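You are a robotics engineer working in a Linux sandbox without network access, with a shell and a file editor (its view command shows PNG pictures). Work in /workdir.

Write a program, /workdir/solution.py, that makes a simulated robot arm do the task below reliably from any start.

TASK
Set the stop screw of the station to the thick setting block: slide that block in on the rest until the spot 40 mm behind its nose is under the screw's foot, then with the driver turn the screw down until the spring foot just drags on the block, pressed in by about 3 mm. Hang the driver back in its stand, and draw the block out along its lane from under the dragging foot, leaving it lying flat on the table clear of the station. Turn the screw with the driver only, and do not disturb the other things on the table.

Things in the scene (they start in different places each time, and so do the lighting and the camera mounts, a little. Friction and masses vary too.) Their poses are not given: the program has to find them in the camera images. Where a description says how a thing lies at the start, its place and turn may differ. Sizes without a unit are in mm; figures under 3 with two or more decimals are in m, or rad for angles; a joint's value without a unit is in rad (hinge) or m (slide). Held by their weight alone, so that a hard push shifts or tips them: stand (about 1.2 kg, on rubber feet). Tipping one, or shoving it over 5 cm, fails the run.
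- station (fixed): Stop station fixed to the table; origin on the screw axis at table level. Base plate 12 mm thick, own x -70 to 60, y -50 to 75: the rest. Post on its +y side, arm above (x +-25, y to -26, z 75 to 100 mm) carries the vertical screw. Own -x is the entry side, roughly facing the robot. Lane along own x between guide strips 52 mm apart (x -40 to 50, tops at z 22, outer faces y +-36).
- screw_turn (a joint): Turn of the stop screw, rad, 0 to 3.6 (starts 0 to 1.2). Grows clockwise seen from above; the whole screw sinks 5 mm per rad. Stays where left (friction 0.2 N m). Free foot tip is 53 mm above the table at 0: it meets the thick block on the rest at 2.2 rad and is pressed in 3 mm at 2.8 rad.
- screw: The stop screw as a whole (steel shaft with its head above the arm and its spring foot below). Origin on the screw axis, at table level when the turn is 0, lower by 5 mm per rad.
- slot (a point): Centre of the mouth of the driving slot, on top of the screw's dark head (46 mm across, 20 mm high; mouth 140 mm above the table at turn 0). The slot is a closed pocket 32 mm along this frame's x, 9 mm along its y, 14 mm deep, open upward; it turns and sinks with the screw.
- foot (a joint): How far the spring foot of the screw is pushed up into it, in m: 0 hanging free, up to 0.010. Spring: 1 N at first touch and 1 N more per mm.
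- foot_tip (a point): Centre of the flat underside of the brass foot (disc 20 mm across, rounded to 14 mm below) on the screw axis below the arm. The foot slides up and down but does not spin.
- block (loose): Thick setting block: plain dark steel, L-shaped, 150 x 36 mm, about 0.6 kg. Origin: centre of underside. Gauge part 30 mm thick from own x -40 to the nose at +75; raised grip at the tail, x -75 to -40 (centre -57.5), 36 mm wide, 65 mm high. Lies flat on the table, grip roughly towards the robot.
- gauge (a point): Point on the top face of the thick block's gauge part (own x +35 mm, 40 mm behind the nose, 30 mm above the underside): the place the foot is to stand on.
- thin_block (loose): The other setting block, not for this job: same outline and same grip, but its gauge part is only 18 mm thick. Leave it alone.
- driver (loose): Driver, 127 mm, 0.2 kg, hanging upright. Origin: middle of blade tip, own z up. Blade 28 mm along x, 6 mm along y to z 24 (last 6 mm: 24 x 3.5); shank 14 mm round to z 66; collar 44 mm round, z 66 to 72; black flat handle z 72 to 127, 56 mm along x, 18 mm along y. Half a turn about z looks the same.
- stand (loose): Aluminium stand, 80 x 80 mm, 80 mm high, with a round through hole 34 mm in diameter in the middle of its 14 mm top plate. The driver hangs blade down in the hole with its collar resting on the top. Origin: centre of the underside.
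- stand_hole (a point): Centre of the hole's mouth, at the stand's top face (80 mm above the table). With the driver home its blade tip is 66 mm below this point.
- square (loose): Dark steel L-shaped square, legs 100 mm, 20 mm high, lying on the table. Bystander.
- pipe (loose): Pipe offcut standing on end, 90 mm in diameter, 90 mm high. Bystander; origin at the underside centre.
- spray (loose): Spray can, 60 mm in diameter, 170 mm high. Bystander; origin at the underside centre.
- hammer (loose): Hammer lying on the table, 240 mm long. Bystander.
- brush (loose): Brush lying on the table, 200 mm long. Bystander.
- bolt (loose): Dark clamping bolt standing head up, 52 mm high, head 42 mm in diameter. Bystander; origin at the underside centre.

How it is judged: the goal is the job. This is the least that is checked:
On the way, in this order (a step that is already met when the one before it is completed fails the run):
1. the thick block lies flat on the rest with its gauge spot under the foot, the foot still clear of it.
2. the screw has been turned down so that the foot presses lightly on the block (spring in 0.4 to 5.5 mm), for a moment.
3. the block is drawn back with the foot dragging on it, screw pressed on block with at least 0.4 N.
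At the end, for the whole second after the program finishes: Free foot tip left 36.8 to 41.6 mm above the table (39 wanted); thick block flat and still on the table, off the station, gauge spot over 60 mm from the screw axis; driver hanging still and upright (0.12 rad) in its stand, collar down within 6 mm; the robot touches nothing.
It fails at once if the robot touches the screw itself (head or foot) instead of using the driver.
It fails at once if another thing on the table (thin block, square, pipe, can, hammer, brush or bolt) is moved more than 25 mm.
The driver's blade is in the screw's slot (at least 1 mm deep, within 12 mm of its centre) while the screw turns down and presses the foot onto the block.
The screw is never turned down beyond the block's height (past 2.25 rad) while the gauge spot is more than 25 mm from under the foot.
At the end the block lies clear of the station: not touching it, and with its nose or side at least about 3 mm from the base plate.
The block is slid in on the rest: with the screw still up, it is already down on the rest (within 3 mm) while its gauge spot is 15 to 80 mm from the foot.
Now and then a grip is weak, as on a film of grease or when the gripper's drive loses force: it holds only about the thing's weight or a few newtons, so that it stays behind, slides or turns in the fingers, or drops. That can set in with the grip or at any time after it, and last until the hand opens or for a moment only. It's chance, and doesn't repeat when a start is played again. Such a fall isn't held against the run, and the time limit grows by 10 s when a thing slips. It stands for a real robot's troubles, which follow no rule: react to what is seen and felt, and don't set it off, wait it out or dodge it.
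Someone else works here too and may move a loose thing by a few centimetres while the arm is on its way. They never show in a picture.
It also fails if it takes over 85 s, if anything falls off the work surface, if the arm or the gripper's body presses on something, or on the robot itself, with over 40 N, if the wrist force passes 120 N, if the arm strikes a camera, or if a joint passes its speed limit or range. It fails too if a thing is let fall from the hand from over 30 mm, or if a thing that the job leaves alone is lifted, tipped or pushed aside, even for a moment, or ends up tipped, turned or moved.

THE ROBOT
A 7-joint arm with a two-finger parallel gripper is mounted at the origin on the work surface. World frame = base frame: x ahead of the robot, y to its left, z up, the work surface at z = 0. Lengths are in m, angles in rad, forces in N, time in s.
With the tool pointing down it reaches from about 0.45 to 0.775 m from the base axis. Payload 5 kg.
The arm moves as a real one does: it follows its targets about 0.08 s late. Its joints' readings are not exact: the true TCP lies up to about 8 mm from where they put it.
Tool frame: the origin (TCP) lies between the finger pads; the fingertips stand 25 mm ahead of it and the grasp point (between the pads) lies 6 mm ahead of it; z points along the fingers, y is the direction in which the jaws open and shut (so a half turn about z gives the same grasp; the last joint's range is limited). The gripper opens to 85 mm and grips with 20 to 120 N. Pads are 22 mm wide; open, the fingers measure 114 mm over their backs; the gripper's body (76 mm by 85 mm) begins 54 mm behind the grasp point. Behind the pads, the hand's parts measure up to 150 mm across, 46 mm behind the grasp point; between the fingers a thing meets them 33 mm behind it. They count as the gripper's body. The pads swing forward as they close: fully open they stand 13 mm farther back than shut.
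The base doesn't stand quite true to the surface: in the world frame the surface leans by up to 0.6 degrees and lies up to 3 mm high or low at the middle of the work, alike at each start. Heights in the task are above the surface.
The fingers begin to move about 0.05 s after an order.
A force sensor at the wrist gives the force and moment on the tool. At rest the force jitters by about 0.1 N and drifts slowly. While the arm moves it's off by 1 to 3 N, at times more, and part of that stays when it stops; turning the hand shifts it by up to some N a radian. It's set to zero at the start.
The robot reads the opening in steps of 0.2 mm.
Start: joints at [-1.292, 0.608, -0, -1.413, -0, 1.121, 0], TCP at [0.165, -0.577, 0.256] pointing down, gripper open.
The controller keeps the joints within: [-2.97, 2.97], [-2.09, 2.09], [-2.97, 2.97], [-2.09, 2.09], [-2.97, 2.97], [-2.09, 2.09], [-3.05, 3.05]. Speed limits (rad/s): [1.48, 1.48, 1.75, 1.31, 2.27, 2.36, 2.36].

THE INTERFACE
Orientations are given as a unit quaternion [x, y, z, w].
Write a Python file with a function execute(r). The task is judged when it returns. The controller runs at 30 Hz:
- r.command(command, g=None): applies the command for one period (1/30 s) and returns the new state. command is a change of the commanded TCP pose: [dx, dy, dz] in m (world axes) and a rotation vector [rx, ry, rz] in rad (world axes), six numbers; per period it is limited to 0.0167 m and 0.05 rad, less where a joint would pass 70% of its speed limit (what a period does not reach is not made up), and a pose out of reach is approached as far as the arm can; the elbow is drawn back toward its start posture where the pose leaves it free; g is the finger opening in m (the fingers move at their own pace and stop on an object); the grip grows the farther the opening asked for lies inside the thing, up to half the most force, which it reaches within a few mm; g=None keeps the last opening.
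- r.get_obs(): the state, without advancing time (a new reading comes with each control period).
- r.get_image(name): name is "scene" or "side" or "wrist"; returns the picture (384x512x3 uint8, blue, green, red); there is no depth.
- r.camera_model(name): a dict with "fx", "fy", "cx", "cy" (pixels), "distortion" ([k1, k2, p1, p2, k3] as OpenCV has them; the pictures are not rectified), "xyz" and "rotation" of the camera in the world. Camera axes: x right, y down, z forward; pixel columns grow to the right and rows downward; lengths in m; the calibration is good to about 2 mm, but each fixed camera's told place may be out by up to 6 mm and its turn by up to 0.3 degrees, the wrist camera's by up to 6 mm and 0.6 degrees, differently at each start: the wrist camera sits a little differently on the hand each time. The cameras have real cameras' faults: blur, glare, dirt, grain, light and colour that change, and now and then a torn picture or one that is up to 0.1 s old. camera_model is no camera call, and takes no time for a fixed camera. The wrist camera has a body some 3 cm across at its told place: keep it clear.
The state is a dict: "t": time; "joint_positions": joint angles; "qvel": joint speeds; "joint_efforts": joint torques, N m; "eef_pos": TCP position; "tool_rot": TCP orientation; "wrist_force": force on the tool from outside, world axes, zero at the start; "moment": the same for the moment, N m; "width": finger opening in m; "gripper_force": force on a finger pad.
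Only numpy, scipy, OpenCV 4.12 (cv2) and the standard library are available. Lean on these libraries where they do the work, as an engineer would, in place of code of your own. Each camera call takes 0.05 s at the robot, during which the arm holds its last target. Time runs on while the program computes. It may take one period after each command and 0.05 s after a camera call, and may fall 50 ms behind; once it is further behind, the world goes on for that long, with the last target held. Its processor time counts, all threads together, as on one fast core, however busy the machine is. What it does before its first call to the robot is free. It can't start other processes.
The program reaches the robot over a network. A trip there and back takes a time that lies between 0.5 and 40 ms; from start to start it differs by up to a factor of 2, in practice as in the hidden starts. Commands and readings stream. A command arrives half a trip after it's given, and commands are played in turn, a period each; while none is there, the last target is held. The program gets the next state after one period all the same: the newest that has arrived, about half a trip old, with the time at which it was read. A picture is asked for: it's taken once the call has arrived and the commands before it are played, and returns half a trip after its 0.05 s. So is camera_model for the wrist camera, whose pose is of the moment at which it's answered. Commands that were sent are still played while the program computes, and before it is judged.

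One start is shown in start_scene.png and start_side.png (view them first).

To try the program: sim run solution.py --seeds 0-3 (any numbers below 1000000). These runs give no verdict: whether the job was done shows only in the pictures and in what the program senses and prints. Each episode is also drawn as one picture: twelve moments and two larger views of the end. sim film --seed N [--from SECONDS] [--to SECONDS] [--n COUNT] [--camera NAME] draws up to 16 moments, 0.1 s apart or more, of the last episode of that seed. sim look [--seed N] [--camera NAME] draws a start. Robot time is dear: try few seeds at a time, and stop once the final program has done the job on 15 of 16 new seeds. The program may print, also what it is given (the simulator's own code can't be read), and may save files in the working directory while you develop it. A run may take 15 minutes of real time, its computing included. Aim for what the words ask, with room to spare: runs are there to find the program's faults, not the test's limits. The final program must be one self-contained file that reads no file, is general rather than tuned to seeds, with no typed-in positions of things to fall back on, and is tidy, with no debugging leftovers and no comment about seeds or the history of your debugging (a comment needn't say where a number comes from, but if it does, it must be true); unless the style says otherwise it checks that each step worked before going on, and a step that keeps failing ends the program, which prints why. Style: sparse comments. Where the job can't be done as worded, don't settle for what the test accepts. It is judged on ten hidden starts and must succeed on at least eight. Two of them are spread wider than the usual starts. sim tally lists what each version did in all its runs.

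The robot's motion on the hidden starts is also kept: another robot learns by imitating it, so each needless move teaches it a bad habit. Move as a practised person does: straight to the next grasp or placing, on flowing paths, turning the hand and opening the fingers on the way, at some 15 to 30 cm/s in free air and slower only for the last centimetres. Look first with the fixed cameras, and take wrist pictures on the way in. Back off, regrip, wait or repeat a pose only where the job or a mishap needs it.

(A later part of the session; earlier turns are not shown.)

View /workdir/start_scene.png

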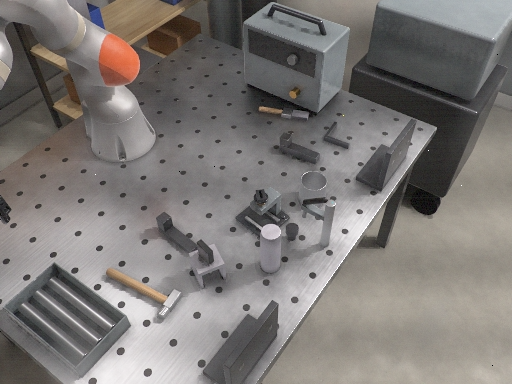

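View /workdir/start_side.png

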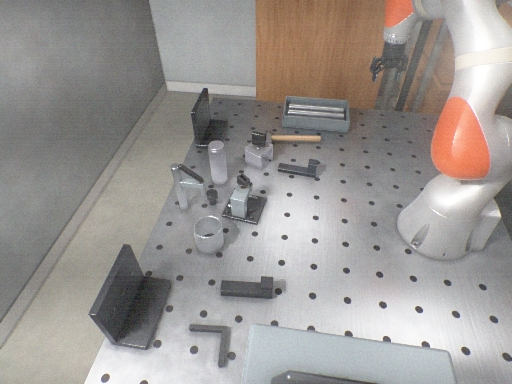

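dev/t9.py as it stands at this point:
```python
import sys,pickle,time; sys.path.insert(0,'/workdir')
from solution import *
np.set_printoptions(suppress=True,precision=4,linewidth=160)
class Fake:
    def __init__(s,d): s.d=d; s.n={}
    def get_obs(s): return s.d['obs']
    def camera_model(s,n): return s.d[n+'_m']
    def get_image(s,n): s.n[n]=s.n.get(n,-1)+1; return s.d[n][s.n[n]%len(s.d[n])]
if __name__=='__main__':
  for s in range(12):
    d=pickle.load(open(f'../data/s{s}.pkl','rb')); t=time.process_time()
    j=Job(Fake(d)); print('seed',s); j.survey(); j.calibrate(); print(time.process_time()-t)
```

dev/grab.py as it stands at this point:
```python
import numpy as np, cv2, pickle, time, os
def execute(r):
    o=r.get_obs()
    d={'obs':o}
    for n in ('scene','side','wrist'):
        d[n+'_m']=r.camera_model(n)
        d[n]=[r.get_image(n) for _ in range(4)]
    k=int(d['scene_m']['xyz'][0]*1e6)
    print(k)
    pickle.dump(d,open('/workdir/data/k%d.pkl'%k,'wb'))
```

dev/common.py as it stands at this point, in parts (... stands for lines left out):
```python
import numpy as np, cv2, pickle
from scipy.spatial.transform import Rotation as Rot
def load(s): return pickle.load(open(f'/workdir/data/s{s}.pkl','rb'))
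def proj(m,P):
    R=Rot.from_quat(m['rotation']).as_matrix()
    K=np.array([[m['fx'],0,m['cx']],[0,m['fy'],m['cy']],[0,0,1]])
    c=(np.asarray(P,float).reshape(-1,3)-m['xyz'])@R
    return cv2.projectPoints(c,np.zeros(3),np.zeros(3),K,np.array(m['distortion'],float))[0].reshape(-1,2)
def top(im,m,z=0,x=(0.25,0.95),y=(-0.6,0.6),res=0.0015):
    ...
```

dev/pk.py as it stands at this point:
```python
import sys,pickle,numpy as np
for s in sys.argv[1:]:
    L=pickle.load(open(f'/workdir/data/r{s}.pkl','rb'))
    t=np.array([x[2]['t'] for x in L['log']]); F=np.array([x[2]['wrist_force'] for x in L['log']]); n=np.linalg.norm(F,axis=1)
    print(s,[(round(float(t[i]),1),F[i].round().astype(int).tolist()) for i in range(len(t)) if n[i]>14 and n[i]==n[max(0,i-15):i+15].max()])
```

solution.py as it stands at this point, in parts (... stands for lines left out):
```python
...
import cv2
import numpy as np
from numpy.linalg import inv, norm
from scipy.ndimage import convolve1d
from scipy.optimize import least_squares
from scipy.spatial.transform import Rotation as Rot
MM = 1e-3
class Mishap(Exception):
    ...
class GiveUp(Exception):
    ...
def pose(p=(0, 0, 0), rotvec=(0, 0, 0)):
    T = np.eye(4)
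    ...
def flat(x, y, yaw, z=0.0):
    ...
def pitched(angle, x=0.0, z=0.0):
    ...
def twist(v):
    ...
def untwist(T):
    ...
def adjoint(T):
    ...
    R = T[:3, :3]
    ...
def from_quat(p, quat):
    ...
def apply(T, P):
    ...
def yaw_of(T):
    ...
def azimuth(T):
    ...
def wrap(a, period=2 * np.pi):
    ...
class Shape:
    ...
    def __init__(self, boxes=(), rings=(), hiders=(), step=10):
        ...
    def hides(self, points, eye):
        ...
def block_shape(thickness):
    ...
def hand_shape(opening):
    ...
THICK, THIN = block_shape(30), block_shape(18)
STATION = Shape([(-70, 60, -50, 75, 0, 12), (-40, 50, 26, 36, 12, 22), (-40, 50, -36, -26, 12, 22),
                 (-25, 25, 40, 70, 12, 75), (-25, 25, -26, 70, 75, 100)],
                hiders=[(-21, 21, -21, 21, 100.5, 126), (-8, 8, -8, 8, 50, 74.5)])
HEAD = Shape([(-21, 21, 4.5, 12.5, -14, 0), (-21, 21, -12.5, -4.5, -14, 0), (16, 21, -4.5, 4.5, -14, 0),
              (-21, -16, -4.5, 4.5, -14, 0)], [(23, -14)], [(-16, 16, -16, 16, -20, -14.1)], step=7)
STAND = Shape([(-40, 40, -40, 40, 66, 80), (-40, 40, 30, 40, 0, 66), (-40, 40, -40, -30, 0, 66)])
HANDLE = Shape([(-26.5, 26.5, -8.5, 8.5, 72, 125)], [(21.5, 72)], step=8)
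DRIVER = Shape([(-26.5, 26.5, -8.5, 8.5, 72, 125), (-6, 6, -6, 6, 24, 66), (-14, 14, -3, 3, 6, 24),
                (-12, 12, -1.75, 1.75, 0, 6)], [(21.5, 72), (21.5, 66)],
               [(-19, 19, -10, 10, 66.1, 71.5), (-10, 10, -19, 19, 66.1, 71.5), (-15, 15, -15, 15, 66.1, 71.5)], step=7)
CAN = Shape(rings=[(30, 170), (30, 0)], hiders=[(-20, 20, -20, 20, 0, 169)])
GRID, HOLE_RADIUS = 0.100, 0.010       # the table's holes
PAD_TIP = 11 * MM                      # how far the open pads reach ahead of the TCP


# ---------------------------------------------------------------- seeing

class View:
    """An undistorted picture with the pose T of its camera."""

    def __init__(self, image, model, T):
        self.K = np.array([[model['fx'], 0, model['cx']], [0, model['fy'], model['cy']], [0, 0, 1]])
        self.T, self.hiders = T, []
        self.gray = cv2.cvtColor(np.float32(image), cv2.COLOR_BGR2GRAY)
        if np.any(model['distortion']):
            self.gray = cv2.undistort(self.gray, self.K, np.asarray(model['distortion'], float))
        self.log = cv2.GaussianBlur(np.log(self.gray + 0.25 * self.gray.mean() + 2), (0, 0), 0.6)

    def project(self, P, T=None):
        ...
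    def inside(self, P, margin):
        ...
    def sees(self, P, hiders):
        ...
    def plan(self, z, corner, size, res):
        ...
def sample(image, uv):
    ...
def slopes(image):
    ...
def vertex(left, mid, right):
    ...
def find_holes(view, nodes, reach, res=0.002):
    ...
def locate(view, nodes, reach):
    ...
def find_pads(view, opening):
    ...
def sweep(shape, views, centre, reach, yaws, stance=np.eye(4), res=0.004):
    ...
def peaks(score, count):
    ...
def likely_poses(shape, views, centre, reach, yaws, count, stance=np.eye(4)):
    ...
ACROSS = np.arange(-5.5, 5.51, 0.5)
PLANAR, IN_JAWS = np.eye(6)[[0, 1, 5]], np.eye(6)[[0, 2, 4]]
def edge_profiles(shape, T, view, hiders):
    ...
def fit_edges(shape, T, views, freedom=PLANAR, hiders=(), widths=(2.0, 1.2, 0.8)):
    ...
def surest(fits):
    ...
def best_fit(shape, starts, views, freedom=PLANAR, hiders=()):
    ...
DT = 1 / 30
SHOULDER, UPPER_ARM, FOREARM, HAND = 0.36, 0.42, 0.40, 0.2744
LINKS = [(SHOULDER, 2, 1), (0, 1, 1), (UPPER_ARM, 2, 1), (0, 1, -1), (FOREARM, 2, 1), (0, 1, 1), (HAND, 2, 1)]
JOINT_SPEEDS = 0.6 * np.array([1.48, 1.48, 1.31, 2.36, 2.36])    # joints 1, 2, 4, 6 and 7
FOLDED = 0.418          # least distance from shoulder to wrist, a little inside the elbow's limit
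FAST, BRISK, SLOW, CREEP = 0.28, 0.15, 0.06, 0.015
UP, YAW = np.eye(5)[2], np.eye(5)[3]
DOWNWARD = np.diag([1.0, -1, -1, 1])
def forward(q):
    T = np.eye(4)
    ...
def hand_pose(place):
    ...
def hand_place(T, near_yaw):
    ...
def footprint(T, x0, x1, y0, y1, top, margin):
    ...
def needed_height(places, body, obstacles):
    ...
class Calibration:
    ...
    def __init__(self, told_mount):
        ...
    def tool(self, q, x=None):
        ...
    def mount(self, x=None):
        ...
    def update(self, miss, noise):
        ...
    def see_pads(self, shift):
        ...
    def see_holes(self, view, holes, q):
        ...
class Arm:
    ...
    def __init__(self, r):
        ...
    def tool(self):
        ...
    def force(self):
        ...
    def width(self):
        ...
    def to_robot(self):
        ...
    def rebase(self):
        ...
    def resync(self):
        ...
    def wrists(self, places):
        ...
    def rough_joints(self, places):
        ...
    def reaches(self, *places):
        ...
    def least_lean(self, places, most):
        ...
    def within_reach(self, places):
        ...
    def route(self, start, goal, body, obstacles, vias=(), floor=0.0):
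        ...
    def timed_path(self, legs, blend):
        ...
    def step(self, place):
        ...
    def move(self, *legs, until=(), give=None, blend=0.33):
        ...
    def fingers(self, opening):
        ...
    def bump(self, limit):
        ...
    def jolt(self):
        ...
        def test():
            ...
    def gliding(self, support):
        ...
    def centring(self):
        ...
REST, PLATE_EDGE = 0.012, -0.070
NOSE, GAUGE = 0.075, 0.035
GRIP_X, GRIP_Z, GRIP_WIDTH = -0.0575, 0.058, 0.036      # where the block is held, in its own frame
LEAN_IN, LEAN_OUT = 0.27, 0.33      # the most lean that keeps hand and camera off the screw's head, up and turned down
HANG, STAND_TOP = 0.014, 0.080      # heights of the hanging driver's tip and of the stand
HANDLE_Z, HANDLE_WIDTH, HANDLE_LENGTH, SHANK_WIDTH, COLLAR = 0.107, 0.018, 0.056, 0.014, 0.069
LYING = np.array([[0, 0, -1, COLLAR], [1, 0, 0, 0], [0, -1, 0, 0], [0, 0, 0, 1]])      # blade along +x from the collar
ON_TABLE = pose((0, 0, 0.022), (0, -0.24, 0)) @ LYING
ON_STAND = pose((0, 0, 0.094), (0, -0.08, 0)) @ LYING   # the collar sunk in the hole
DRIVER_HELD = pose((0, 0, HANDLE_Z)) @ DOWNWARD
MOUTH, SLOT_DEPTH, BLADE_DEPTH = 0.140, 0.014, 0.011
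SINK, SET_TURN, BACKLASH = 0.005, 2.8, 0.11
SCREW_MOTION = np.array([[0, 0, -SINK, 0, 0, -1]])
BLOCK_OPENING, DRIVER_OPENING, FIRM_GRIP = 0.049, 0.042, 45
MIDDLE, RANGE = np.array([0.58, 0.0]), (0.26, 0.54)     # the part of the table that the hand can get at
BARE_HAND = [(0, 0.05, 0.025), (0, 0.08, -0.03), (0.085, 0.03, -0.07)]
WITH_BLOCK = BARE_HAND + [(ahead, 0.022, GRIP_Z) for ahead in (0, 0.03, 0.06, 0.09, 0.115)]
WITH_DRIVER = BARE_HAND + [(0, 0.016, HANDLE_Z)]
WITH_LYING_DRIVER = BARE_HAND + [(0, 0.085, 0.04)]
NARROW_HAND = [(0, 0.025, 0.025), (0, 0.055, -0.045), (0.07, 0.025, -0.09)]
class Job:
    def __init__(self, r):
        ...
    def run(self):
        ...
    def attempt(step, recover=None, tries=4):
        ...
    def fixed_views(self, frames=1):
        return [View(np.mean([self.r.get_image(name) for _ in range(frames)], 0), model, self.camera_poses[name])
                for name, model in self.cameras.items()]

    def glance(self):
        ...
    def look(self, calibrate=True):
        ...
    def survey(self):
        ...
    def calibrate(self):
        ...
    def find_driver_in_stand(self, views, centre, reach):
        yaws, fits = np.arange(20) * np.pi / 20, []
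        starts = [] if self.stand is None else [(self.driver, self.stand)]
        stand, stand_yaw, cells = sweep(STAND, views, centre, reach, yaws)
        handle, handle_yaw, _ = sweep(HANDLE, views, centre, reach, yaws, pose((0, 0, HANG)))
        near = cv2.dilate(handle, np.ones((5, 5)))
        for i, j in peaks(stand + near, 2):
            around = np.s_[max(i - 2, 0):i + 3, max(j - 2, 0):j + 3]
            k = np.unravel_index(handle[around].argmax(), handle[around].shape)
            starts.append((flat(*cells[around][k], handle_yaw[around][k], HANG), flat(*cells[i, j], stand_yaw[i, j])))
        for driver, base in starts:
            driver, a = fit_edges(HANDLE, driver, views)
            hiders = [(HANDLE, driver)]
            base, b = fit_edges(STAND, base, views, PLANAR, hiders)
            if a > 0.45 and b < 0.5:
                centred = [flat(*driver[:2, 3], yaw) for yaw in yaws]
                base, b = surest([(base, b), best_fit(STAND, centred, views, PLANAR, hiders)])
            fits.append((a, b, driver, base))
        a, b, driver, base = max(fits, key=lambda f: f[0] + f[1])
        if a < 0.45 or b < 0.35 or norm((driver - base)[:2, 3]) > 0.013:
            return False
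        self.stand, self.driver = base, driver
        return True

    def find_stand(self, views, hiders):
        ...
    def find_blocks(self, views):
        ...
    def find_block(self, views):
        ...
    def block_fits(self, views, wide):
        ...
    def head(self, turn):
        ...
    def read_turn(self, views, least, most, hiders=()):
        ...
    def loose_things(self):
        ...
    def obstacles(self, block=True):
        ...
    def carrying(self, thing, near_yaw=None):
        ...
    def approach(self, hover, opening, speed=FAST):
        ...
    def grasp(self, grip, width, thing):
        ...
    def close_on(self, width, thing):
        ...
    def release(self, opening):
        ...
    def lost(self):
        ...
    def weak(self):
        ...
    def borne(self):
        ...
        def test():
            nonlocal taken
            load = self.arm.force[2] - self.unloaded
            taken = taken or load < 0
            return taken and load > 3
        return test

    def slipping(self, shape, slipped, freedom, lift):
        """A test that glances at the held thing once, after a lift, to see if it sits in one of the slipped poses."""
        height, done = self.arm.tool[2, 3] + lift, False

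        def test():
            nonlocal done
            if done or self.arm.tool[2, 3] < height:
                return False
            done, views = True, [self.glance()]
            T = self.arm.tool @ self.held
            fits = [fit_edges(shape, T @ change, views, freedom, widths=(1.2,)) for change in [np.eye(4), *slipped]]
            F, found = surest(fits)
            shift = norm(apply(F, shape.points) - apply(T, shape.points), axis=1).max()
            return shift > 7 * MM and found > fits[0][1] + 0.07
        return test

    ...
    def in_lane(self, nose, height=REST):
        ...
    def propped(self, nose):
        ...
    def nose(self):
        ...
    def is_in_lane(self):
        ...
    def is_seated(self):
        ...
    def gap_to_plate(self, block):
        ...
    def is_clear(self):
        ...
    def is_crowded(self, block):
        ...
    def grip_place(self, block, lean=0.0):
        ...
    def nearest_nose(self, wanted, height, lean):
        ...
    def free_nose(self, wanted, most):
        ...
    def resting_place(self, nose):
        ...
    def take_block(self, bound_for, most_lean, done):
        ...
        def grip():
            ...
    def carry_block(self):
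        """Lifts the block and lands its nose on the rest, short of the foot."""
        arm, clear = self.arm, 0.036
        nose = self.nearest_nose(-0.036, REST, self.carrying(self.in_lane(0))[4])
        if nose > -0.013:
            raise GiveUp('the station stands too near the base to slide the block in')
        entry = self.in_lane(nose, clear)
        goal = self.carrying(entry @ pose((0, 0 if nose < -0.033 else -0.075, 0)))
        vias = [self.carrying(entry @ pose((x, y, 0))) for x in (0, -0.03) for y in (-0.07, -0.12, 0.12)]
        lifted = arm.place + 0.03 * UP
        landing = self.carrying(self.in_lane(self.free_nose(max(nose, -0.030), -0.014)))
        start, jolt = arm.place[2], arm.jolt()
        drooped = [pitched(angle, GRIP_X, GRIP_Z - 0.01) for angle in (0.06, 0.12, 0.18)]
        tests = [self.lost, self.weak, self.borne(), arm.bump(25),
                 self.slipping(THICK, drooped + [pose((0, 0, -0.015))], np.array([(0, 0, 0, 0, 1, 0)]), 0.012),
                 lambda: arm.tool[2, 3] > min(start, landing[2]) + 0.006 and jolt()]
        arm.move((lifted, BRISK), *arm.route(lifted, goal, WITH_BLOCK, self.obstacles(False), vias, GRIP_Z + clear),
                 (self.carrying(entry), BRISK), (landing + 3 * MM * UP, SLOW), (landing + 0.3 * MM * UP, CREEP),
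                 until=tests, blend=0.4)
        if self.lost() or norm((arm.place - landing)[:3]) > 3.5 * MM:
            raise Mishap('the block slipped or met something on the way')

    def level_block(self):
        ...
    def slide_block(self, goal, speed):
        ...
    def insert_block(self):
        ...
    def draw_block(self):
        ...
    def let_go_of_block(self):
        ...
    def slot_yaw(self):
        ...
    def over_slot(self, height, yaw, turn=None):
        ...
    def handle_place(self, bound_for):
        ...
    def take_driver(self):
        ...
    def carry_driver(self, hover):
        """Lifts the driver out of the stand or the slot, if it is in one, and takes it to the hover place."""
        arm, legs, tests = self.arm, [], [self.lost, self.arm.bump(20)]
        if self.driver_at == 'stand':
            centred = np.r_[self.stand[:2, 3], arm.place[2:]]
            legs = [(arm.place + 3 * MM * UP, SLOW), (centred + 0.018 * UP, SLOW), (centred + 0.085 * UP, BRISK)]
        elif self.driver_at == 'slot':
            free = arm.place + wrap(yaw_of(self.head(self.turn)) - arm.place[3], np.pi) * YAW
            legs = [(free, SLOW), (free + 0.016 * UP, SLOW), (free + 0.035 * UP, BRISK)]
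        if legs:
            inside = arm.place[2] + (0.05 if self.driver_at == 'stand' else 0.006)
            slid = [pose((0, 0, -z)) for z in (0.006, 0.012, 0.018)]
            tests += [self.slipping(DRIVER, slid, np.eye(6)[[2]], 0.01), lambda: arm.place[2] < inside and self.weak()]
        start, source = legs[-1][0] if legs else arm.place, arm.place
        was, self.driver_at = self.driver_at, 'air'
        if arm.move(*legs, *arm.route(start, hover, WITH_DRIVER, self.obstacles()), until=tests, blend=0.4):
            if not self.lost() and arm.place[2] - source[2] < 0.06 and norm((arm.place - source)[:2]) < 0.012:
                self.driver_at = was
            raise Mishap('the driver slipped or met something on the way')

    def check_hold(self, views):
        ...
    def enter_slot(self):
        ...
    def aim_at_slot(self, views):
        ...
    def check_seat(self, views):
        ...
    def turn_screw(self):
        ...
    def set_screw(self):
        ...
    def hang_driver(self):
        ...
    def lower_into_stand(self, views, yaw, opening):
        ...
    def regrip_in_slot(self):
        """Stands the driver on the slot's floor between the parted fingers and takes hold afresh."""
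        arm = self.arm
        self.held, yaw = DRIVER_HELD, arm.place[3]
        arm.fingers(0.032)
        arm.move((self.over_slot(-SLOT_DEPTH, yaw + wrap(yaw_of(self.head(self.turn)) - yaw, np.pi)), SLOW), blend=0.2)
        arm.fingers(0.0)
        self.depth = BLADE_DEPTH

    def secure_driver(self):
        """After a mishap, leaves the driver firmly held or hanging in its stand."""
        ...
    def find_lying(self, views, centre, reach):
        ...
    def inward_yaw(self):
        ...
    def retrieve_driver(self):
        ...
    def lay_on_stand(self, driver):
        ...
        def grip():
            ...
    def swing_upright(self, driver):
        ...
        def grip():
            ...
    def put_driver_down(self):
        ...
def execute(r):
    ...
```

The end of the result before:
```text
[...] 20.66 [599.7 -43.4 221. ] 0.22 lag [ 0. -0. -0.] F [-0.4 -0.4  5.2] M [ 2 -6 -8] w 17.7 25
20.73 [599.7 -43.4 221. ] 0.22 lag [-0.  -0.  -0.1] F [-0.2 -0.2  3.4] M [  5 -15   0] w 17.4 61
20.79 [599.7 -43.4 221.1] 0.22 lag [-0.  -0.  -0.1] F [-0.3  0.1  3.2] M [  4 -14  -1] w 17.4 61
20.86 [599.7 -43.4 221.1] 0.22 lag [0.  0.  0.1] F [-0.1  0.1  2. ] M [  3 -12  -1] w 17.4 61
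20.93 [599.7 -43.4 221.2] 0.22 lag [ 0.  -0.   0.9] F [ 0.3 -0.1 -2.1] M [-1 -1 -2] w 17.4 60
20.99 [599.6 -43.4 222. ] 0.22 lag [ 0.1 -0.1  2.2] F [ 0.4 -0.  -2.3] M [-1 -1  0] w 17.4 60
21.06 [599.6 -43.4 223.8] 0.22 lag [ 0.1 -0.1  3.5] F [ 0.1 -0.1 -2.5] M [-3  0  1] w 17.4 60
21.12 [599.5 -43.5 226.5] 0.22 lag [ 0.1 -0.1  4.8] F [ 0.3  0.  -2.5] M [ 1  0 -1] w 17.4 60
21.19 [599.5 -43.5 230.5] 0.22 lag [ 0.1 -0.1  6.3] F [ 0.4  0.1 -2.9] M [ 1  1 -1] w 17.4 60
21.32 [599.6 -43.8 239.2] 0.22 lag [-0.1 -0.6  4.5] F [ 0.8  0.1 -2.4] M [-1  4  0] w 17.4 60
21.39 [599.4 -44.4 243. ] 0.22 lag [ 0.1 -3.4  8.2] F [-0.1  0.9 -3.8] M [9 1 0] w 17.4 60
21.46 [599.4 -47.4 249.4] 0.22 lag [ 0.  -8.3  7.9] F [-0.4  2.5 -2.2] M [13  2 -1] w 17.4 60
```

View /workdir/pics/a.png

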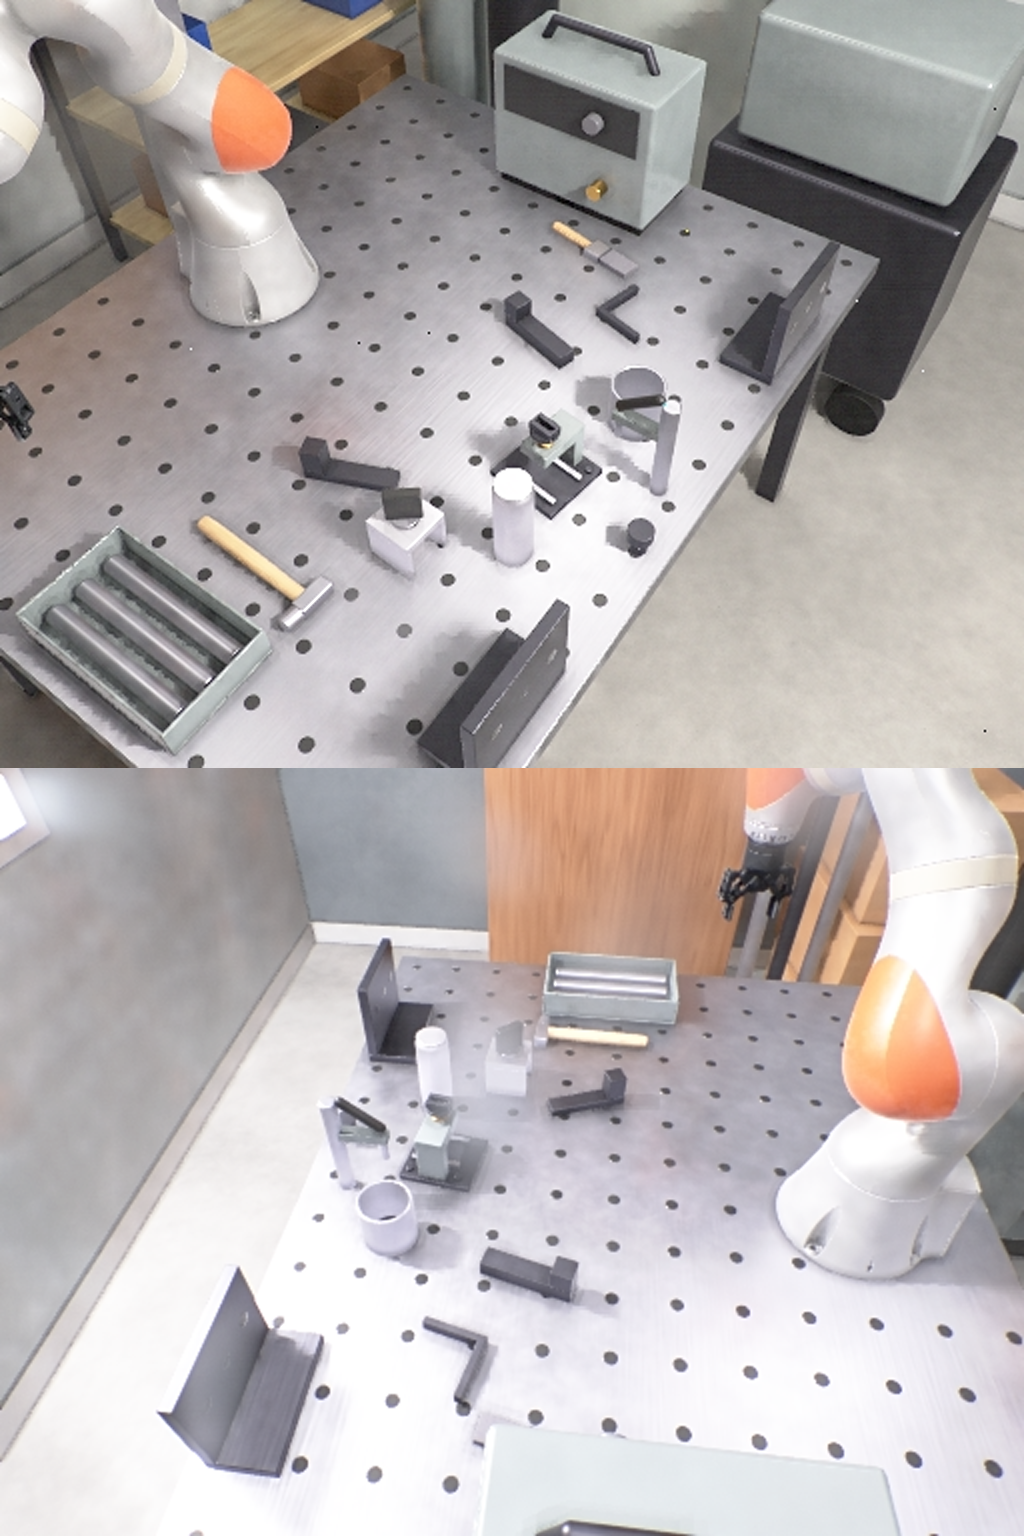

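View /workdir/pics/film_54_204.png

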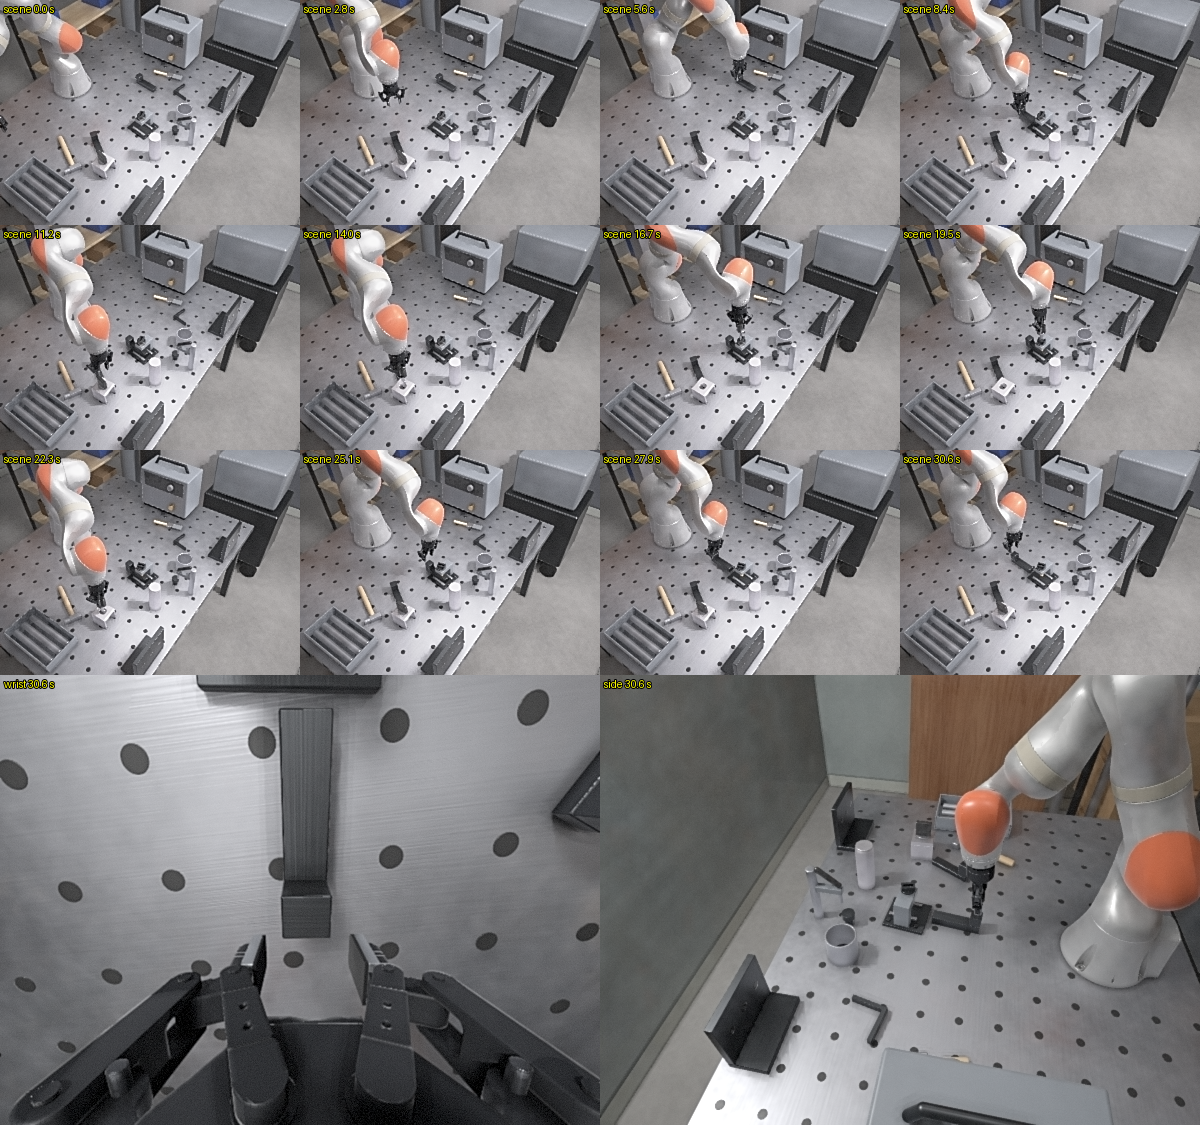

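```bash
cd /workdir; cat > dev/grab2.py <<'P'
import pickle
def execute(r):
    d={'obs':r.get_obs()}
    for n in ('scene','side','wrist'):
        d[n+'_m']=r.camera_model(n)
        d[n]=[r.get_image(n) for _ in range(1 if n=='wrist' else 2)]
    k=int(d['scene_m']['xyz'][0]*1e6)
    print('KEY',k)
    pickle.dump(d,open('/workdir/data/k%d.pkl'%k,'wb'))
P
time sim run dev/grab2.py --seeds 300-339 > /tmp/g.txt; tail -5 /tmp/g.txt; python3 - <<'P'
import re,os,pickle
for s,k in re.findall(r'seed (\d+): .*?KEY (\d+)',open('/tmp/g.txt').read(),re.S): os.rename(f'/workdir/data/k{k}.pkl',f'/workdir/data/s{s}.pkl')
for s in [20,21,22,23,24,25,26,27,204,205]:
    L=pickle.load(open(f'/workdir/data/r{s}.pkl','rb')); p=L['pics'][:4]
    d={'obs':p[0][2],'scene':[x[1] for x in p if x[0]=='scene'],'side':[x[1] for x in p if x[0]=='side'],'wrist':[x[1] for x in L['pics'] if x[0]=='wrist'][:1],'scene_m':L['scene'],'side_m':L['side'],'wrist_m':L['wrist']}
    pickle.dump(d,open(f'/workdir/data/s{s}.pkl','wb'))
P
ls data | wc -l
```

```text
seed 339: ran (1.65 s)
  peaks (forces smoothed over 0.04 s; joint_speed as a share of its limit): {'wrist_N': 0.04, 'joint_speed': 0.0}
  printed:
    KEY 1228509
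40 run
86

real	1m5.978s
user	0m0.037s
sys	0m0.007s
```

```bash
cd /workdir/dev; cat > t23.py <<'P'
import sys,pickle,time,glob,re
import solution_dbg as S
from solution_dbg import *
from t9 import Fake
np.set_printoptions(suppress=True,precision=3,linewidth=200)
out=[]
S.print=lambda *a: out.append(a)
ff=S.fit_edges; bf=S.best_fit; fp=S.find_pads; lc=S.locate
def best(shape,*a,**k):
    r=bf(shape,*a,**k)
    if shape is S.STATION: out.append(('DBG station',round(r[1],2)))
    return r
S.best_fit=best
def pads(*a):
    r=fp(*a); out.append(('DBG pads',round(float(r[1]),2))); return r
S.find_pads=pads
def loc(*a):
    r=lc(*a); out.append(('DBG holes',None if r is None else len(r))); return r
S.locate=loc
seeds=[int(a) for a in sys.argv[1:]] or sorted(int(re.findall(r'\d+',f)[0]) for f in glob.glob('../data/s*.pkl'))
res={}
for s in seeds:
    d=pickle.load(open(f'../data/s{s}.pkl','rb')); t=time.process_time(); out.clear()
    j=S.Job(Fake(d)); err=''
    try: j.survey(); j.calibrate()
    except S.Mishap as e: err='FAIL '+str(e)
    res[s]={k:v for k,v in vars(j).items() if k in('station','stand','driver','block','thin','can','camera_poses','turn')}
    print(s,'%.2fs'%(time.process_time()-t),' '.join(a[0][4:]+':'+','.join(str(x) for x in (a[1:3] if a[0]!='DBG blocks' else [a[1][:2]])) for a in out),err)
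pickle.dump(res,open('../data/res.pkl','wb'))
P
python3 t23.py
```

```text
0 0.70s holes:102 holes:86 station:0.62 stand:0.75,0.71 blocks:[1.586 1.231] turn:1.125,0.66 pads:0.5 holes:24 
1 0.64s holes:101 holes:88 station:0.73 stand:0.71,0.58 blocks:[1.53  1.127] turn:0.64,0.69 pads:0.58 holes:21 
2 0.64s holes:101 holes:93 station:0.63 stand:0.69,0.52 blocks:[1.54  1.197] turn:0.458,0.7 pads:0.53 holes:20 
3 0.59s holes:104 holes:80 station:0.67 stand:0.73,0.59 blocks:[1.469 1.192] turn:0.909,0.7 pads:0.66 holes:19 
4 0.62s holes:107 holes:88 station:0.64 stand:0.79,0.71 blocks:[1.558 1.232] turn:0.278,0.65 pads:0.62 holes:22 
5 0.60s holes:90 holes:83 station:0.75 stand:0.71,0.57 blocks:[1.449 1.189] turn:0.474,0.7 pads:0.64 holes:20 
6 0.61s holes:110 holes:94 station:0.68 stand:0.78,0.51 blocks:[1.48  1.163] turn:1.13,0.7 pads:0.62 holes:21 
7 0.65s holes:104 holes:85 station:0.65 stand:0.72,0.57 blocks:[1.474 1.124] turn:0.931,0.7 pads:0.63 holes:19 
8 0.62s holes:110 holes:85 station:0.7 stand:0.65,0.53 blocks:[1.44  1.177] turn:0.671,0.63 pads:0.5 holes:24 
9 0.53s holes:81 holes:88 station:0.69 stand:0.65,0.5 blocks:[1.614 1.283] turn:0.942,0.64 pads:0.52 holes:20 
10 0.61s holes:102 holes:82 station:0.64 stand:0.68,0.57 blocks:[1.593 1.232] turn:0.564,0.62 pads:0.67 holes:20 
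11 0.63s holes:112 holes:92 station:0.7 stand:0.69,0.54 blocks:[1.523 1.221] turn:0.726,0.69 pads:0.73 holes:23 
20 0.60s holes:109 holes:92 station:0.66 stand:0.72,0.62 blocks:[1.486 1.149] turn:0.812,0.73 pads:0.56 holes:24 
21 0.64s holes:106 holes:78 station:0.64 stand:0.72,0.53 blocks:[1.337 1.066] turn:0.518,0.66 pads:0.65 holes:19 
22 0.63s holes:106 holes:85 station:0.69 stand:0.74,0.51 blocks:[1.407 1.151] turn:1.214,0.67 pads:0.66 holes:22 
23 0.61s holes:109 holes:85 station:0.62 stand:0.72,0.61 blocks:[1.505 1.172] turn:0.918,0.65 pads:0.57 holes:25 
24 0.56s holes:105 holes:91 station:0.69 stand:0.76,0.53 blocks:[1.583 1.184] turn:0.311,0.7 pads:0.53 holes:21 
25 0.60s holes:109 holes:87 station:0.63 stand:0.7,0.5 blocks:[1.468 1.097] turn:1.1,0.63 pads:0.58 holes:26 
26 0.56s holes:107 holes:89 station:0.74 stand:0.71,0.65 blocks:[1.598 1.201] turn:0.397,0.71 pads:0.56 holes:24 
27 0.54s holes:112 holes:90 station:0.67 stand:0.63,0.54 blocks:[1.481 1.174] turn:0.974,0.63 pads:0.64 holes:20 
204 0.51s holes:105 holes:83 station:0.67 stand:0.71,0.56 blocks:[1.502 1.242] turn:1.154,0.67 pads:0.65 holes:17 
205 0.31s holes:114 holes:90 station:0.53 stand:0.38,0.36 FAIL the driver is not seen in its stand
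300 0.57s holes:101 holes:92 station:0.6 stand:0.71,0.69 blocks:[1.621 1.212] turn:0.125,0.67 pads:0.61 holes:20 
301 0.53s holes:109 holes:89 station:0.63 stand:0.51,0.51 blocks:[1.547 1.218] turn:0.279,0.6 pads:0.54 holes:25 
302 0.52s holes:85 holes:75 station:0.7 stand:0.75,0.68 blocks:[1.443 1.135] turn:0.755,0.64 pads:0.65 holes:24 
303 0.56s holes:91 holes:79 station:0.69 stand:0.77,0.61 blocks:[1.381 1.139] turn:0.616,0.63 pads:0.64 holes:19 
304 0.52s holes:105 holes:86 station:0.63 stand:0.7,0.55 blocks:[1.445 1.273] turn:1.247,0.63 pads:0.67 holes:18 
305 0.55s holes:102 holes:80 station:0.65 stand:0.74,0.63 blocks:[1.423 1.129] turn:0.256,0.67 pads:0.51 holes:21 
306 0.55s holes:111 holes:95 station:0.74 stand:0.75,0.66 blocks:[1.512 1.218] turn:0.347,0.68 pads:0.51 holes:21 
307 0.56s holes:97 holes:83 station:0.57 stand:0.64,0.47 blocks:[1.321 1.05 ] turn:0.831,0.56 pads:0.55 holes:21 
308 0.60s holes:96 holes:86 station:0.68 stand:0.65,0.47 blocks:[1.328 1.09 ] turn:1.068,0.62 pads:0.66 holes:16 
309 0.57s holes:107 holes:90 station:0.73 stand:0.72,0.62 blocks:[1.455 1.15 ] turn:0.627,0.64 pads:0.63 holes:19 
310 0.53s holes:108 holes:93 station:0.67 stand:0.68,0.69 blocks:[1.499 1.195] turn:1.024,0.69 pads:0.7 holes:21 
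311 0.61s holes:101 holes:84 station:0.67 stand:0.63,0.55 blocks:[1.53 1.16] turn:0.979,0.69 pads:0.59 holes:23 
312 0.56s holes:106 holes:82 station:0.58 stand:0.71,0.62 blocks:[1.494 1.152] turn:0.283,0.65 pads:0.66 holes:24 
313 0.55s holes:106 holes:79 station:0.63 stand:0.68,0.54 blocks:[1.553 1.127] turn:0.76,0.66 pads:0.49 holes:18 
314 0.56s holes:101 holes:92 station:0.7 stand:0.72,0.59 blocks:[1.473 1.098] turn:0.878,0.67 pads:0.48 holes:20 
315 0.54s holes:111 holes:84 station:0.61 stand:0.6,0.65 blocks:[1.463 1.038] turn:0.274,0.45 pads:0.59 holes:24 
316 0.54s holes:104 holes:78 station:0.66 stand:0.66,0.61 blocks:[1.247 1.018] turn:0.877,0.62 pads:0.64 holes:19 
317 0.57s holes:98 holes:84 station:0.66 stand:0.66,0.65 blocks:[1.576 1.226] turn:1.094,0.62 pads:0.59 holes:21 
318 0.54s holes:108 holes:93 station:0.6 stand:0.69,0.65 blocks:[1.537 1.199] turn:1.21,0.63 pads:0.53 holes:21 
319 0.56s holes:75 holes:68 station:0.53 stand:0.73,0.67 blocks:[1.395 1.059] turn:0.089,0.66 pads:0.58 holes:21 
320 0.54s holes:104 holes:82 station:0.68 stand:0.73,0.58 blocks:[1.531 1.114] turn:0.955,0.71 pads:0.62 holes:18 
321 0.60s holes:110 holes:84 station:0.69 stand:0.7,0.49 blocks:[1.461 1.159] turn:0.051,0.69 pads:0.59 holes:23 
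322 0.58s holes:99 holes:81 station:0.62 stand:0.63,0.6 blocks:[1.562 1.2  ] turn:1.004,0.62 pads:0.7 holes:24 
323 0.54s holes:107 holes:75 station:0.66 stand:0.74,0.56 blocks:[1.526 1.125] turn:0.351,0.65 pads:0.51 holes:23 
324 0.57s holes:102 holes:87 station:0.66 stand:0.75,0.67 blocks:[1.578 1.192] turn:0.724,0.64 pads:0.66 holes:18 
325 0.53s holes:110 holes:78 station:0.68 stand:0.72,0.6 blocks:[1.621 1.193] turn:0.985,0.71 pads:0.59 holes:21 
326 0.53s holes:108 holes:85 station:0.58 stand:0.68,0.54 blocks:[1.249 0.953] turn:0.924,0.56 pads:0.62 holes:22 
327 0.55s holes:110 holes:91 station:0.58 stand:0.73,0.61 blocks:[1.362 1.093] turn:1.06,0.69 pads:0.69 holes:20 
328 0.56s holes:101 holes:77 station:0.7 stand:0.67,0.58 blocks:[1.507 1.145] turn:0.709,0.59 pads:0.52 holes:20 
329 0.55s holes:98 holes:85 station:0.68 stand:0.59,0.61 blocks:[1.436 1.119] turn:0.808,0.63 pads:0.4 holes:22 
330 0.60s holes:113 holes:86 station:0.52 stand:0.61,0.5 blocks:[1.537 1.23 ] turn:0.121,0.53 pads:0.57 holes:18 
331 0.60s holes:107 holes:93 station:0.67 stand:0.67,0.56 blocks:[1.447 1.096] turn:0.785,0.7 pads:0.61 holes:18 
332 0.63s holes:110 holes:83 station:0.69 stand:0.72,0.53 blocks:[1.537 1.197] turn:0.066,0.62 pads:0.59 holes:23 
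333 0.57s holes:100 holes:74 station:0.71 stand:0.78,0.62 blocks:[1.58  1.262] turn:0.858,0.66 pads:0.43 holes:22 
334 0.58s holes:107 holes:83 station:0.69 stand:0.8,0.61 blocks:[1.562 1.177] turn:0.362,0.66 pads:0.47 holes:18 
335 0.61s holes:100 holes:90 station:0.61 stand:0.7,0.49 blocks:[1.551 1.162] turn:0.483,0.63 pads:0.68 holes:22 
336 0.57s holes:103 holes:79 station:0.67 stand:0.61,0.47 blocks:[1.505 1.154] turn:0.066,0.67 pads:0.62 holes:22 
337 0.56s holes:105 holes:71 station:0.7 stand:0.77,0.74 blocks:[1.58  1.161] turn:0.199,0.65 pads:0.68 holes:19 
338 0.63s holes:104 holes:82 station:0.67 stand:0.65,0.51 blocks:[1.356 1.058] turn:0.521,0.62 pads:0.66 holes:21 
339 0.55s holes:101 holes:89 station:0.69 stand:0.67,0.51 blocks:[1.363 1.047] turn:0.885,0.62 pads:0.52 holes:17
```

```bash
cd /workdir/dev; cat > t24.py <<'P'
import sys,pickle,time,glob,re
import solution_dbg as S
from solution_dbg import *
from t9 import Fake
S.print=lambda *a: None
np.set_printoptions(suppress=True,precision=2,linewidth=200)
res=pickle.load(open('../data/res.pkl','rb'))
def mk(d,r,mode):
    vs=[View(np.mean(d[n][:2],0),d[n+'_m'],r['camera_poses'][n]) for n in('scene','side')]
    for v in vs:
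        g=v.gray
        if mode>=1:
            w={1:31,2:45,3:31}[mode]; k={1:.8,2:.9,3:.95}[mode]
            sm=cv2.blur(g,(3,3)); sm[sm<=0]=255
            veil=cv2.blur(cv2.erode(sm,np.ones((w,w))),(w,w))
            g=np.maximum(g-k*veil,0)
            v.log=cv2.GaussianBlur(np.log(g+.25*g.mean()+2),(0,0),.6)
    return vs
yaws=np.arange(20)*np.pi/20
res[205]['stand']=flat(.60,-.29,0)
for mode in (0,1,2,3):
  rows=[]
  for s,r in res.items():
    if s not in (205,301,307,308,315,316,319,326,330,336,329,338,339,21,25,9,0,4): continue
    d=pickle.load(open(f'../data/s{s}.pkl','rb')); vs=mk(d,r,mode)
    st,sy,cells=sweep(STAND,vs,MIDDLE,RANGE,yaws); h,hy,_=sweep(HANDLE,vs,MIDDLE,RANGE,yaws,pose((0,0,HANG)))
    sc=st+cv2.dilate(h,np.ones((5,5))); dist=norm(cells-r['stand'][:2,3],axis=2)
    near=dist<(.06 if s==205 else .012); t=sc[near].max(); f=sc[dist>.06].max()
    if s==205:
        i,j=np.unravel_index(np.where(near,sc,-9).argmax(),sc.shape); D=best_fit(HANDLE,[flat(*cells[i,j],y,HANG) for y in yaws],vs); B=best_fit(STAND,[flat(*cells[i,j],y) for y in yaws],vs,PLANAR,[(HANDLE,D[0])])
        print(mode,'205',t,f,'rank',[tuple(cells[p].round(2).tolist()) for p in peaks(sc,5)],D[1],B[1],D[0][:2,3],B[0][:2,3]); continue
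    rows.append((t,f,fit_edges(HANDLE,r['driver'],vs)[1],fit_edges(STAND,r['stand'],vs,PLANAR,[(HANDLE,r['driver'])])[1],fit_edges(STATION,r['station'],vs)[1],fit_edges(THICK,r['block'],vs)[1],fit_edges(THIN,r['block'],vs)[1]))
  rows=np.array(rows); print(mode,'mean',rows.mean(0),'min',rows.min(0),'minmargin',(rows[:,0]-rows[:,1]).min().round(2),(rows[:,5]-rows[:,6]).min().round(2))
P
python3 t24.py
```

```text
0 205 0.49606156 0.5176773 rank [(0.83, -0.01), (0.53, -0.52), (0.76, 0.12), (0.62, -0.28), (0.52, -0.49)] 0.5725260557608612 0.5527803930850351 [ 0.61 -0.28] [ 0.61 -0.28]
0 mean [0.74 0.51 0.66 0.56 0.63 0.7  0.55] min [0.54 0.44 0.51 0.46 0.53 0.58 0.44] minmargin 0.02 0.11
1 205 0.7231007 0.65059817 rank [(0.62, -0.28), (0.83, -0.01), (0.76, 0.12), (0.53, -0.52), (0.52, -0.49)] 0.6902736980881954 0.6869200740667382 [ 0.61 -0.28] [ 0.61 -0.28]
1 mean [0.92 0.61 0.73 0.65 0.7  0.78 0.64] min [0.73 0.54 0.62 0.56 0.6  0.7  0.57] minmargin 0.09 0.1
2 205 0.6648582 0.639377 rank [(0.62, -0.28), (0.83, -0.01), (0.76, 0.12), (0.53, -0.52), (0.52, -0.49)] 0.681934041676215 0.6762008042885507 [ 0.61 -0.28] [ 0.61 -0.28]
2 mean [0.93 0.62 0.74 0.65 0.71 0.79 0.65] min [0.75 0.56 0.62 0.56 0.6  0.71 0.58] minmargin 0.09 0.1
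3 205 0.79560107 0.6722073 rank [(0.62, -0.28), (0.83, -0.01), (0.77, 0.12), (0.53, -0.52), (0.52, -0.49)] 0.7179194883898992 0.717003622140731 [ 0.61 -0.28] [ 0.61 -0.28]
3 mean [0.96 0.64 0.75 0.66 0.72 0.8  0.66] min [0.79 0.57 0.63 0.57 0.61 0.72 0.59] minmargin 0.11 0.09
```

```bash
cd /workdir/dev; cat > t25.py <<'P'
import sys,pickle,time,glob,re
import solution_dbg as S
from solution_dbg import *
np.set_printoptions(suppress=True,precision=2,linewidth=200)
res=pickle.load(open('../data/res.pkl','rb')); del res[205]
def mk(d,r,k,gain,w=31):
    vs=[View(d[n][0],d[n+'_m'],r['camera_poses'][n]) for n in('scene','side')]
    for v in vs:
        g=v.gray
        if k:
            veil=cv2.blur(cv2.erode(cv2.blur(g,(3,3)),np.ones((w,w))),(w,w))
            g=np.maximum(g-k*veil,0)
        v.log=gain*cv2.GaussianBlur(np.log(g+.25*g.mean()+2),(0,0),.6)
    return vs
for k,gain in ((0,1),(.8,1),(.8,.75),(.9,.7),(.9,.6)):
  rows=[];fal=[];err=[]
  for s,r in res.items():
    d=pickle.load(open(f'../data/s{s}.pkl','rb')); vs=mk(d,r,k,gain); st=r['station']
    head=lambda t: st@flat(0,0,-t,MOUTH-SINK*t)
    F=[fit_edges(HANDLE,r['driver'],vs),fit_edges(STAND,r['stand'],vs,PLANAR,[(HANDLE,r['driver'])]),fit_edges(STATION,st,vs),fit_edges(THICK,r['block'],vs),fit_edges(HEAD,head(r['turn']),vs,SCREW_MOTION)]
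    rows.append([f[1] for f in F]); err.append([1e3*(f[0]-r[n])[:2,3] for f,n in zip(F,('driver','stand','station','block'))])
    fal.append([fit_edges(HANDLE,r['driver']@flat(0,0,1),vs)[1],fit_edges(STAND,r['stand']@flat(.02,.01,.3),vs)[1],fit_edges(THICK,st@pose((-.035,0,.012)),vs,PLANAR,[(STATION,st)])[1],fit_edges(THICK,r['block']@pose((.03,0,0)),vs)[1],fit_edges(HEAD,head(r['turn']+1),vs,SCREW_MOTION)[1]])
  rows=np.array(rows);fal=np.array(fal); print(k,gain,'true mean',rows.mean(0),'min',rows.min(0),'| false mean',fal.mean(0),'max',fal.max(0),'shift',np.mean(err,0).ravel())
P
python3 t25.py
```

```text
0 1 true mean [0.7  0.58 0.66 0.74 0.65] min [0.51 0.46 0.52 0.58 0.45] | false mean [0.41 0.29 0.23 0.42 0.5 ] max [0.56 0.4  0.37 0.54 0.58] shift [ 0.01 -0.02  0.02 -0.02 -0.   -0.    0.   -0.  ]
0.8 1 true mean [0.76 0.66 0.71 0.8  0.7 ] min [0.62 0.56 0.6  0.69 0.55] | false mean [0.46 0.34 0.28 0.48 0.56] max [0.62 0.46 0.41 0.58 0.63] shift [ 0.02 -0.04  0.   -0.03 -0.02 -0.01 -0.04 -0.01]
0.8 0.75 true mean [0.74 0.62 0.69 0.78 0.68] min [0.59 0.52 0.57 0.66 0.52] | false mean [0.44 0.32 0.25 0.45 0.54] max [0.61 0.44 0.38 0.57 0.61] shift [ 0.01 -0.03  0.02 -0.   -0.01  0.   -0.03 -0.  ]
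0.9 0.7 true mean [0.74 0.62 0.7  0.79 0.69] min [0.6  0.51 0.58 0.67 0.54] | false mean [0.44 0.32 0.26 0.46 0.55] max [0.6  0.45 0.35 0.57 0.62] shift [ 0.01 -0.03  0.02 -0.01 -0.01  0.   -0.04 -0.01]
0.9 0.6 true mean [0.73 0.6  0.69 0.77 0.68] min [0.58 0.48 0.56 0.65 0.52] | false mean [0.43 0.3  0.24 0.44 0.54] max [0.6  0.44 0.34 0.56 0.61] shift [ 0.02 -0.04  0.02 -0.01 -0.    0.01 -0.04 -0.01]
```

```bash
cd /workdir && python3 - <<'P'
for fn in ('solution.py','dev/solution_dbg.py'):
    s=open(fn).read()
    def rep(a,b):
        global s
        assert s.count(a)==1,a
        s=s.replace(a,b)
    rep("def __init__(self, image, model, T):","def __init__(self, image, model, T, dehaze=False):")
    rep("""        self.log = cv2.GaussianBlur(np.log(self.gray + 0.25 * self.gray.mean() + 2), (0, 0), 0.6)
""","""        light, gain = self.gray, 1.0
        if dehaze:      # glare and dirt show in how pale the darkest spots nearby are
            haze = cv2.blur(cv2.erode(cv2.blur(light, (3, 3)), np.ones((31, 31))), (31, 31))
            light, gain = np.maximum(light - 0.9 * haze, 0), 0.7
        self.log = gain * cv2.GaussianBlur(np.log(light + 0.25 * light.mean() + 2), (0, 0), 0.6)
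""")
    rep("0), model, self.camera_poses[name])","0), model, self.camera_poses[name], True)")
    rep("peaks(stand + near, 2)","peaks(stand + near, 2 if starts else 6)")
    rep("""            if a > 0.45 and b < 0.5:
""","""            if a > 0.55 and b < 0.5:
""")
    rep("""            fits.append((a, b, driver, base))
""","""            fits.append((a, b, driver, base))
            if a > 0.65 and b > 0.55 and self.stand is None:
                break
""")
    rep("if a < 0.45 or b < 0.35 or","if a < 0.47 or b < 0.37 or")
    rep("def slipping(self, shape, slipped, freedom, lift):","def slipping(self, shape, slipped, freedom, lift, margin):")
    rep("fits[0][1] + 0.07","fits[0][1] + margin")
    rep("np.array([(0, 0, 0, 0, 1, 0)]), 0.012)","np.eye(6)[[4]], 0.012, 0.07)")
    rep("""            tests += [self.slipping(DRIVER, slid, np.eye(6)[[2]], 0.01), lambda: arm.place[2] < inside and self.weak()]
""","""            tests += [self.slipping(DRIVER, slid, np.eye(6)[[2]], 0.01, 0.1),
                      lambda: arm.place[2] < inside and self.weak()]
""")
    rep("""        self.held, yaw = DRIVER_HELD, arm.place[3]
        arm.fingers(0.032)
        arm.move((self.over_slot(-SLOT_DEPTH, yaw + wrap(yaw_of(self.head(self.turn)) - yaw, np.pi)), SLOW), blend=0.2)
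""","""        self.held, yaw = DRIVER_HELD, arm.place[3]
        seat = self.over_slot(-SLOT_DEPTH, yaw + wrap(yaw_of(self.head(self.turn)) - yaw, np.pi))
        lifted = arm.place[2] - seat[2] - 5 * MM
        if lifted > 0:
            arm.move((arm.place - lifted * UP, 0.025), until=[lambda: arm.force[2] - self.unloaded > 3], blend=0.2)
        arm.fingers(0.032)
        arm.move((seat, SLOW), blend=0.2)
""")
    open(fn,'w').write(s)
P
awk 'length>120{print FNR": "$0}' solution.py; cd dev; cp ../data/res.pkl ../data/res0.pkl; python3 t23.py | cut -d' ' -f1,2,5-8,9,10,12-; python3 - <<'P'
import pickle,numpy as np
a,b=[pickle.load(open(f'/workdir/data/{n}.pkl','rb')) for n in ('res0','res')]
for s in a:
    for k in ('station','stand','driver','block','thin','can'):
        if a[s].get(k) is not None and np.linalg.norm((a[s][k]-b[s][k])[:2,3])>.002: print(s,k,a[s][k][:2,3].round(3),b[s][k][:2,3].round(3))
c=np.array([b[s]['can'][:2,3] for s in b]); print(c.min(0),c.max(0))
P
```

```text
0 0.67s station:0.67 stand:0.78,0.75 blocks:[1.655 1.266] turn:1.112,0.69 pads:0.5 
1 0.56s station:0.77 stand:0.76,0.62 blocks:[1.587 1.207] turn:0.643,0.71 pads:0.58 
2 0.63s station:0.64 stand:0.74,0.53 blocks:[1.589 1.263] turn:0.471,0.71 pads:0.53 
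3 0.59s station:0.69 stand:0.77,0.59 blocks:[1.54  1.285] turn:0.9,0.7 holes:19 
4 0.58s station:0.66 stand:0.82,0.75 blocks:[1.622 1.307] turn:0.291,0.66 pads:0.62 
5 0.57s station:0.76 stand:0.73,0.59 blocks:[1.497 1.247] turn:0.478,0.71 pads:0.64 
6 0.61s station:0.69 stand:0.79,0.51 blocks:[1.54  1.194] turn:1.133,0.72 holes:21 
7 0.59s station:0.69 stand:0.77,0.63 blocks:[1.567 1.182] turn:0.925,0.72 pads:0.63 
8 0.59s station:0.72 stand:0.68,0.56 blocks:[1.501 1.25 ] turn:0.69,0.68 holes:24 
9 0.64s station:0.7 stand:0.68,0.52 blocks:[1.633 1.332] turn:0.94,0.69 pads:0.52 
10 0.60s station:0.68 stand:0.72,0.62 blocks:[1.66  1.252] turn:0.561,0.65 holes:20 
11 0.63s station:0.71 stand:0.72,0.57 blocks:[1.571 1.276] turn:0.725,0.72 pads:0.73 
20 0.61s station:0.68 stand:0.76,0.65 blocks:[1.564 1.245] turn:0.806,0.73 pads:0.56 
21 0.63s station:0.7 stand:0.78,0.58 blocks:[1.505 1.222] turn:0.514,0.71 pads:0.65 
22 0.62s station:0.71 stand:0.76,0.53 blocks:[1.479 1.24 ] turn:1.213,0.69 holes:22 
23 0.61s station:0.65 stand:0.76,0.63 blocks:[1.554 1.206] turn:0.922,0.67 pads:0.57 
24 0.64s station:0.71 stand:0.79,0.54 blocks:[1.629 1.237] turn:0.311,0.73 pads:0.53 
25 0.67s station:0.66 stand:0.75,0.54 blocks:[1.588 1.219] turn:1.091,0.68 pads:0.58 
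26 0.58s station:0.76 stand:0.74,0.67 blocks:[1.668 1.27 ] turn:0.404,0.73 holes:24 
27 0.60s station:0.7 stand:0.71,0.59 blocks:[1.569 1.263] turn:0.962,0.66 pads:0.64 
204 0.58s station:0.69 stand:0.78,0.6 blocks:[1.556 1.337] turn:1.167,0.71 pads:0.65 
Traceback (most recent call last):
  File "/workdir/dev/t23.py", line 25, in <module>
    try: j.survey(); j.calibrate()
                     ~~~~~~~~~~~^^
  File "/workdir/dev/solution_dbg.py", line 698, in calibrate
    arm, view = self.arm, self.glance()
                          ~~~~~~~~~~~^^
  File "/workdir/dev/solution_dbg.py", line 655, in glance
    arm, image = self.arm, self.r.get_image('wrist')
                           ~~~~~~~~~~~~~~~~^^^^^^^^^
  File "/workdir/dev/t9.py", line 8, in get_image
    def get_image(s,n): s.n[n]=s.n.get(n,-1)+1; return s.d[n][s.n[n]%len(s.d[n])]
                                                              ~~~~~~^~~~~~~~~~~~
ZeroDivisionError: integer modulo by zero
Traceback (most recent call last):
  File "<stdin>", line 6, in <module>
KeyError: 'can'
```

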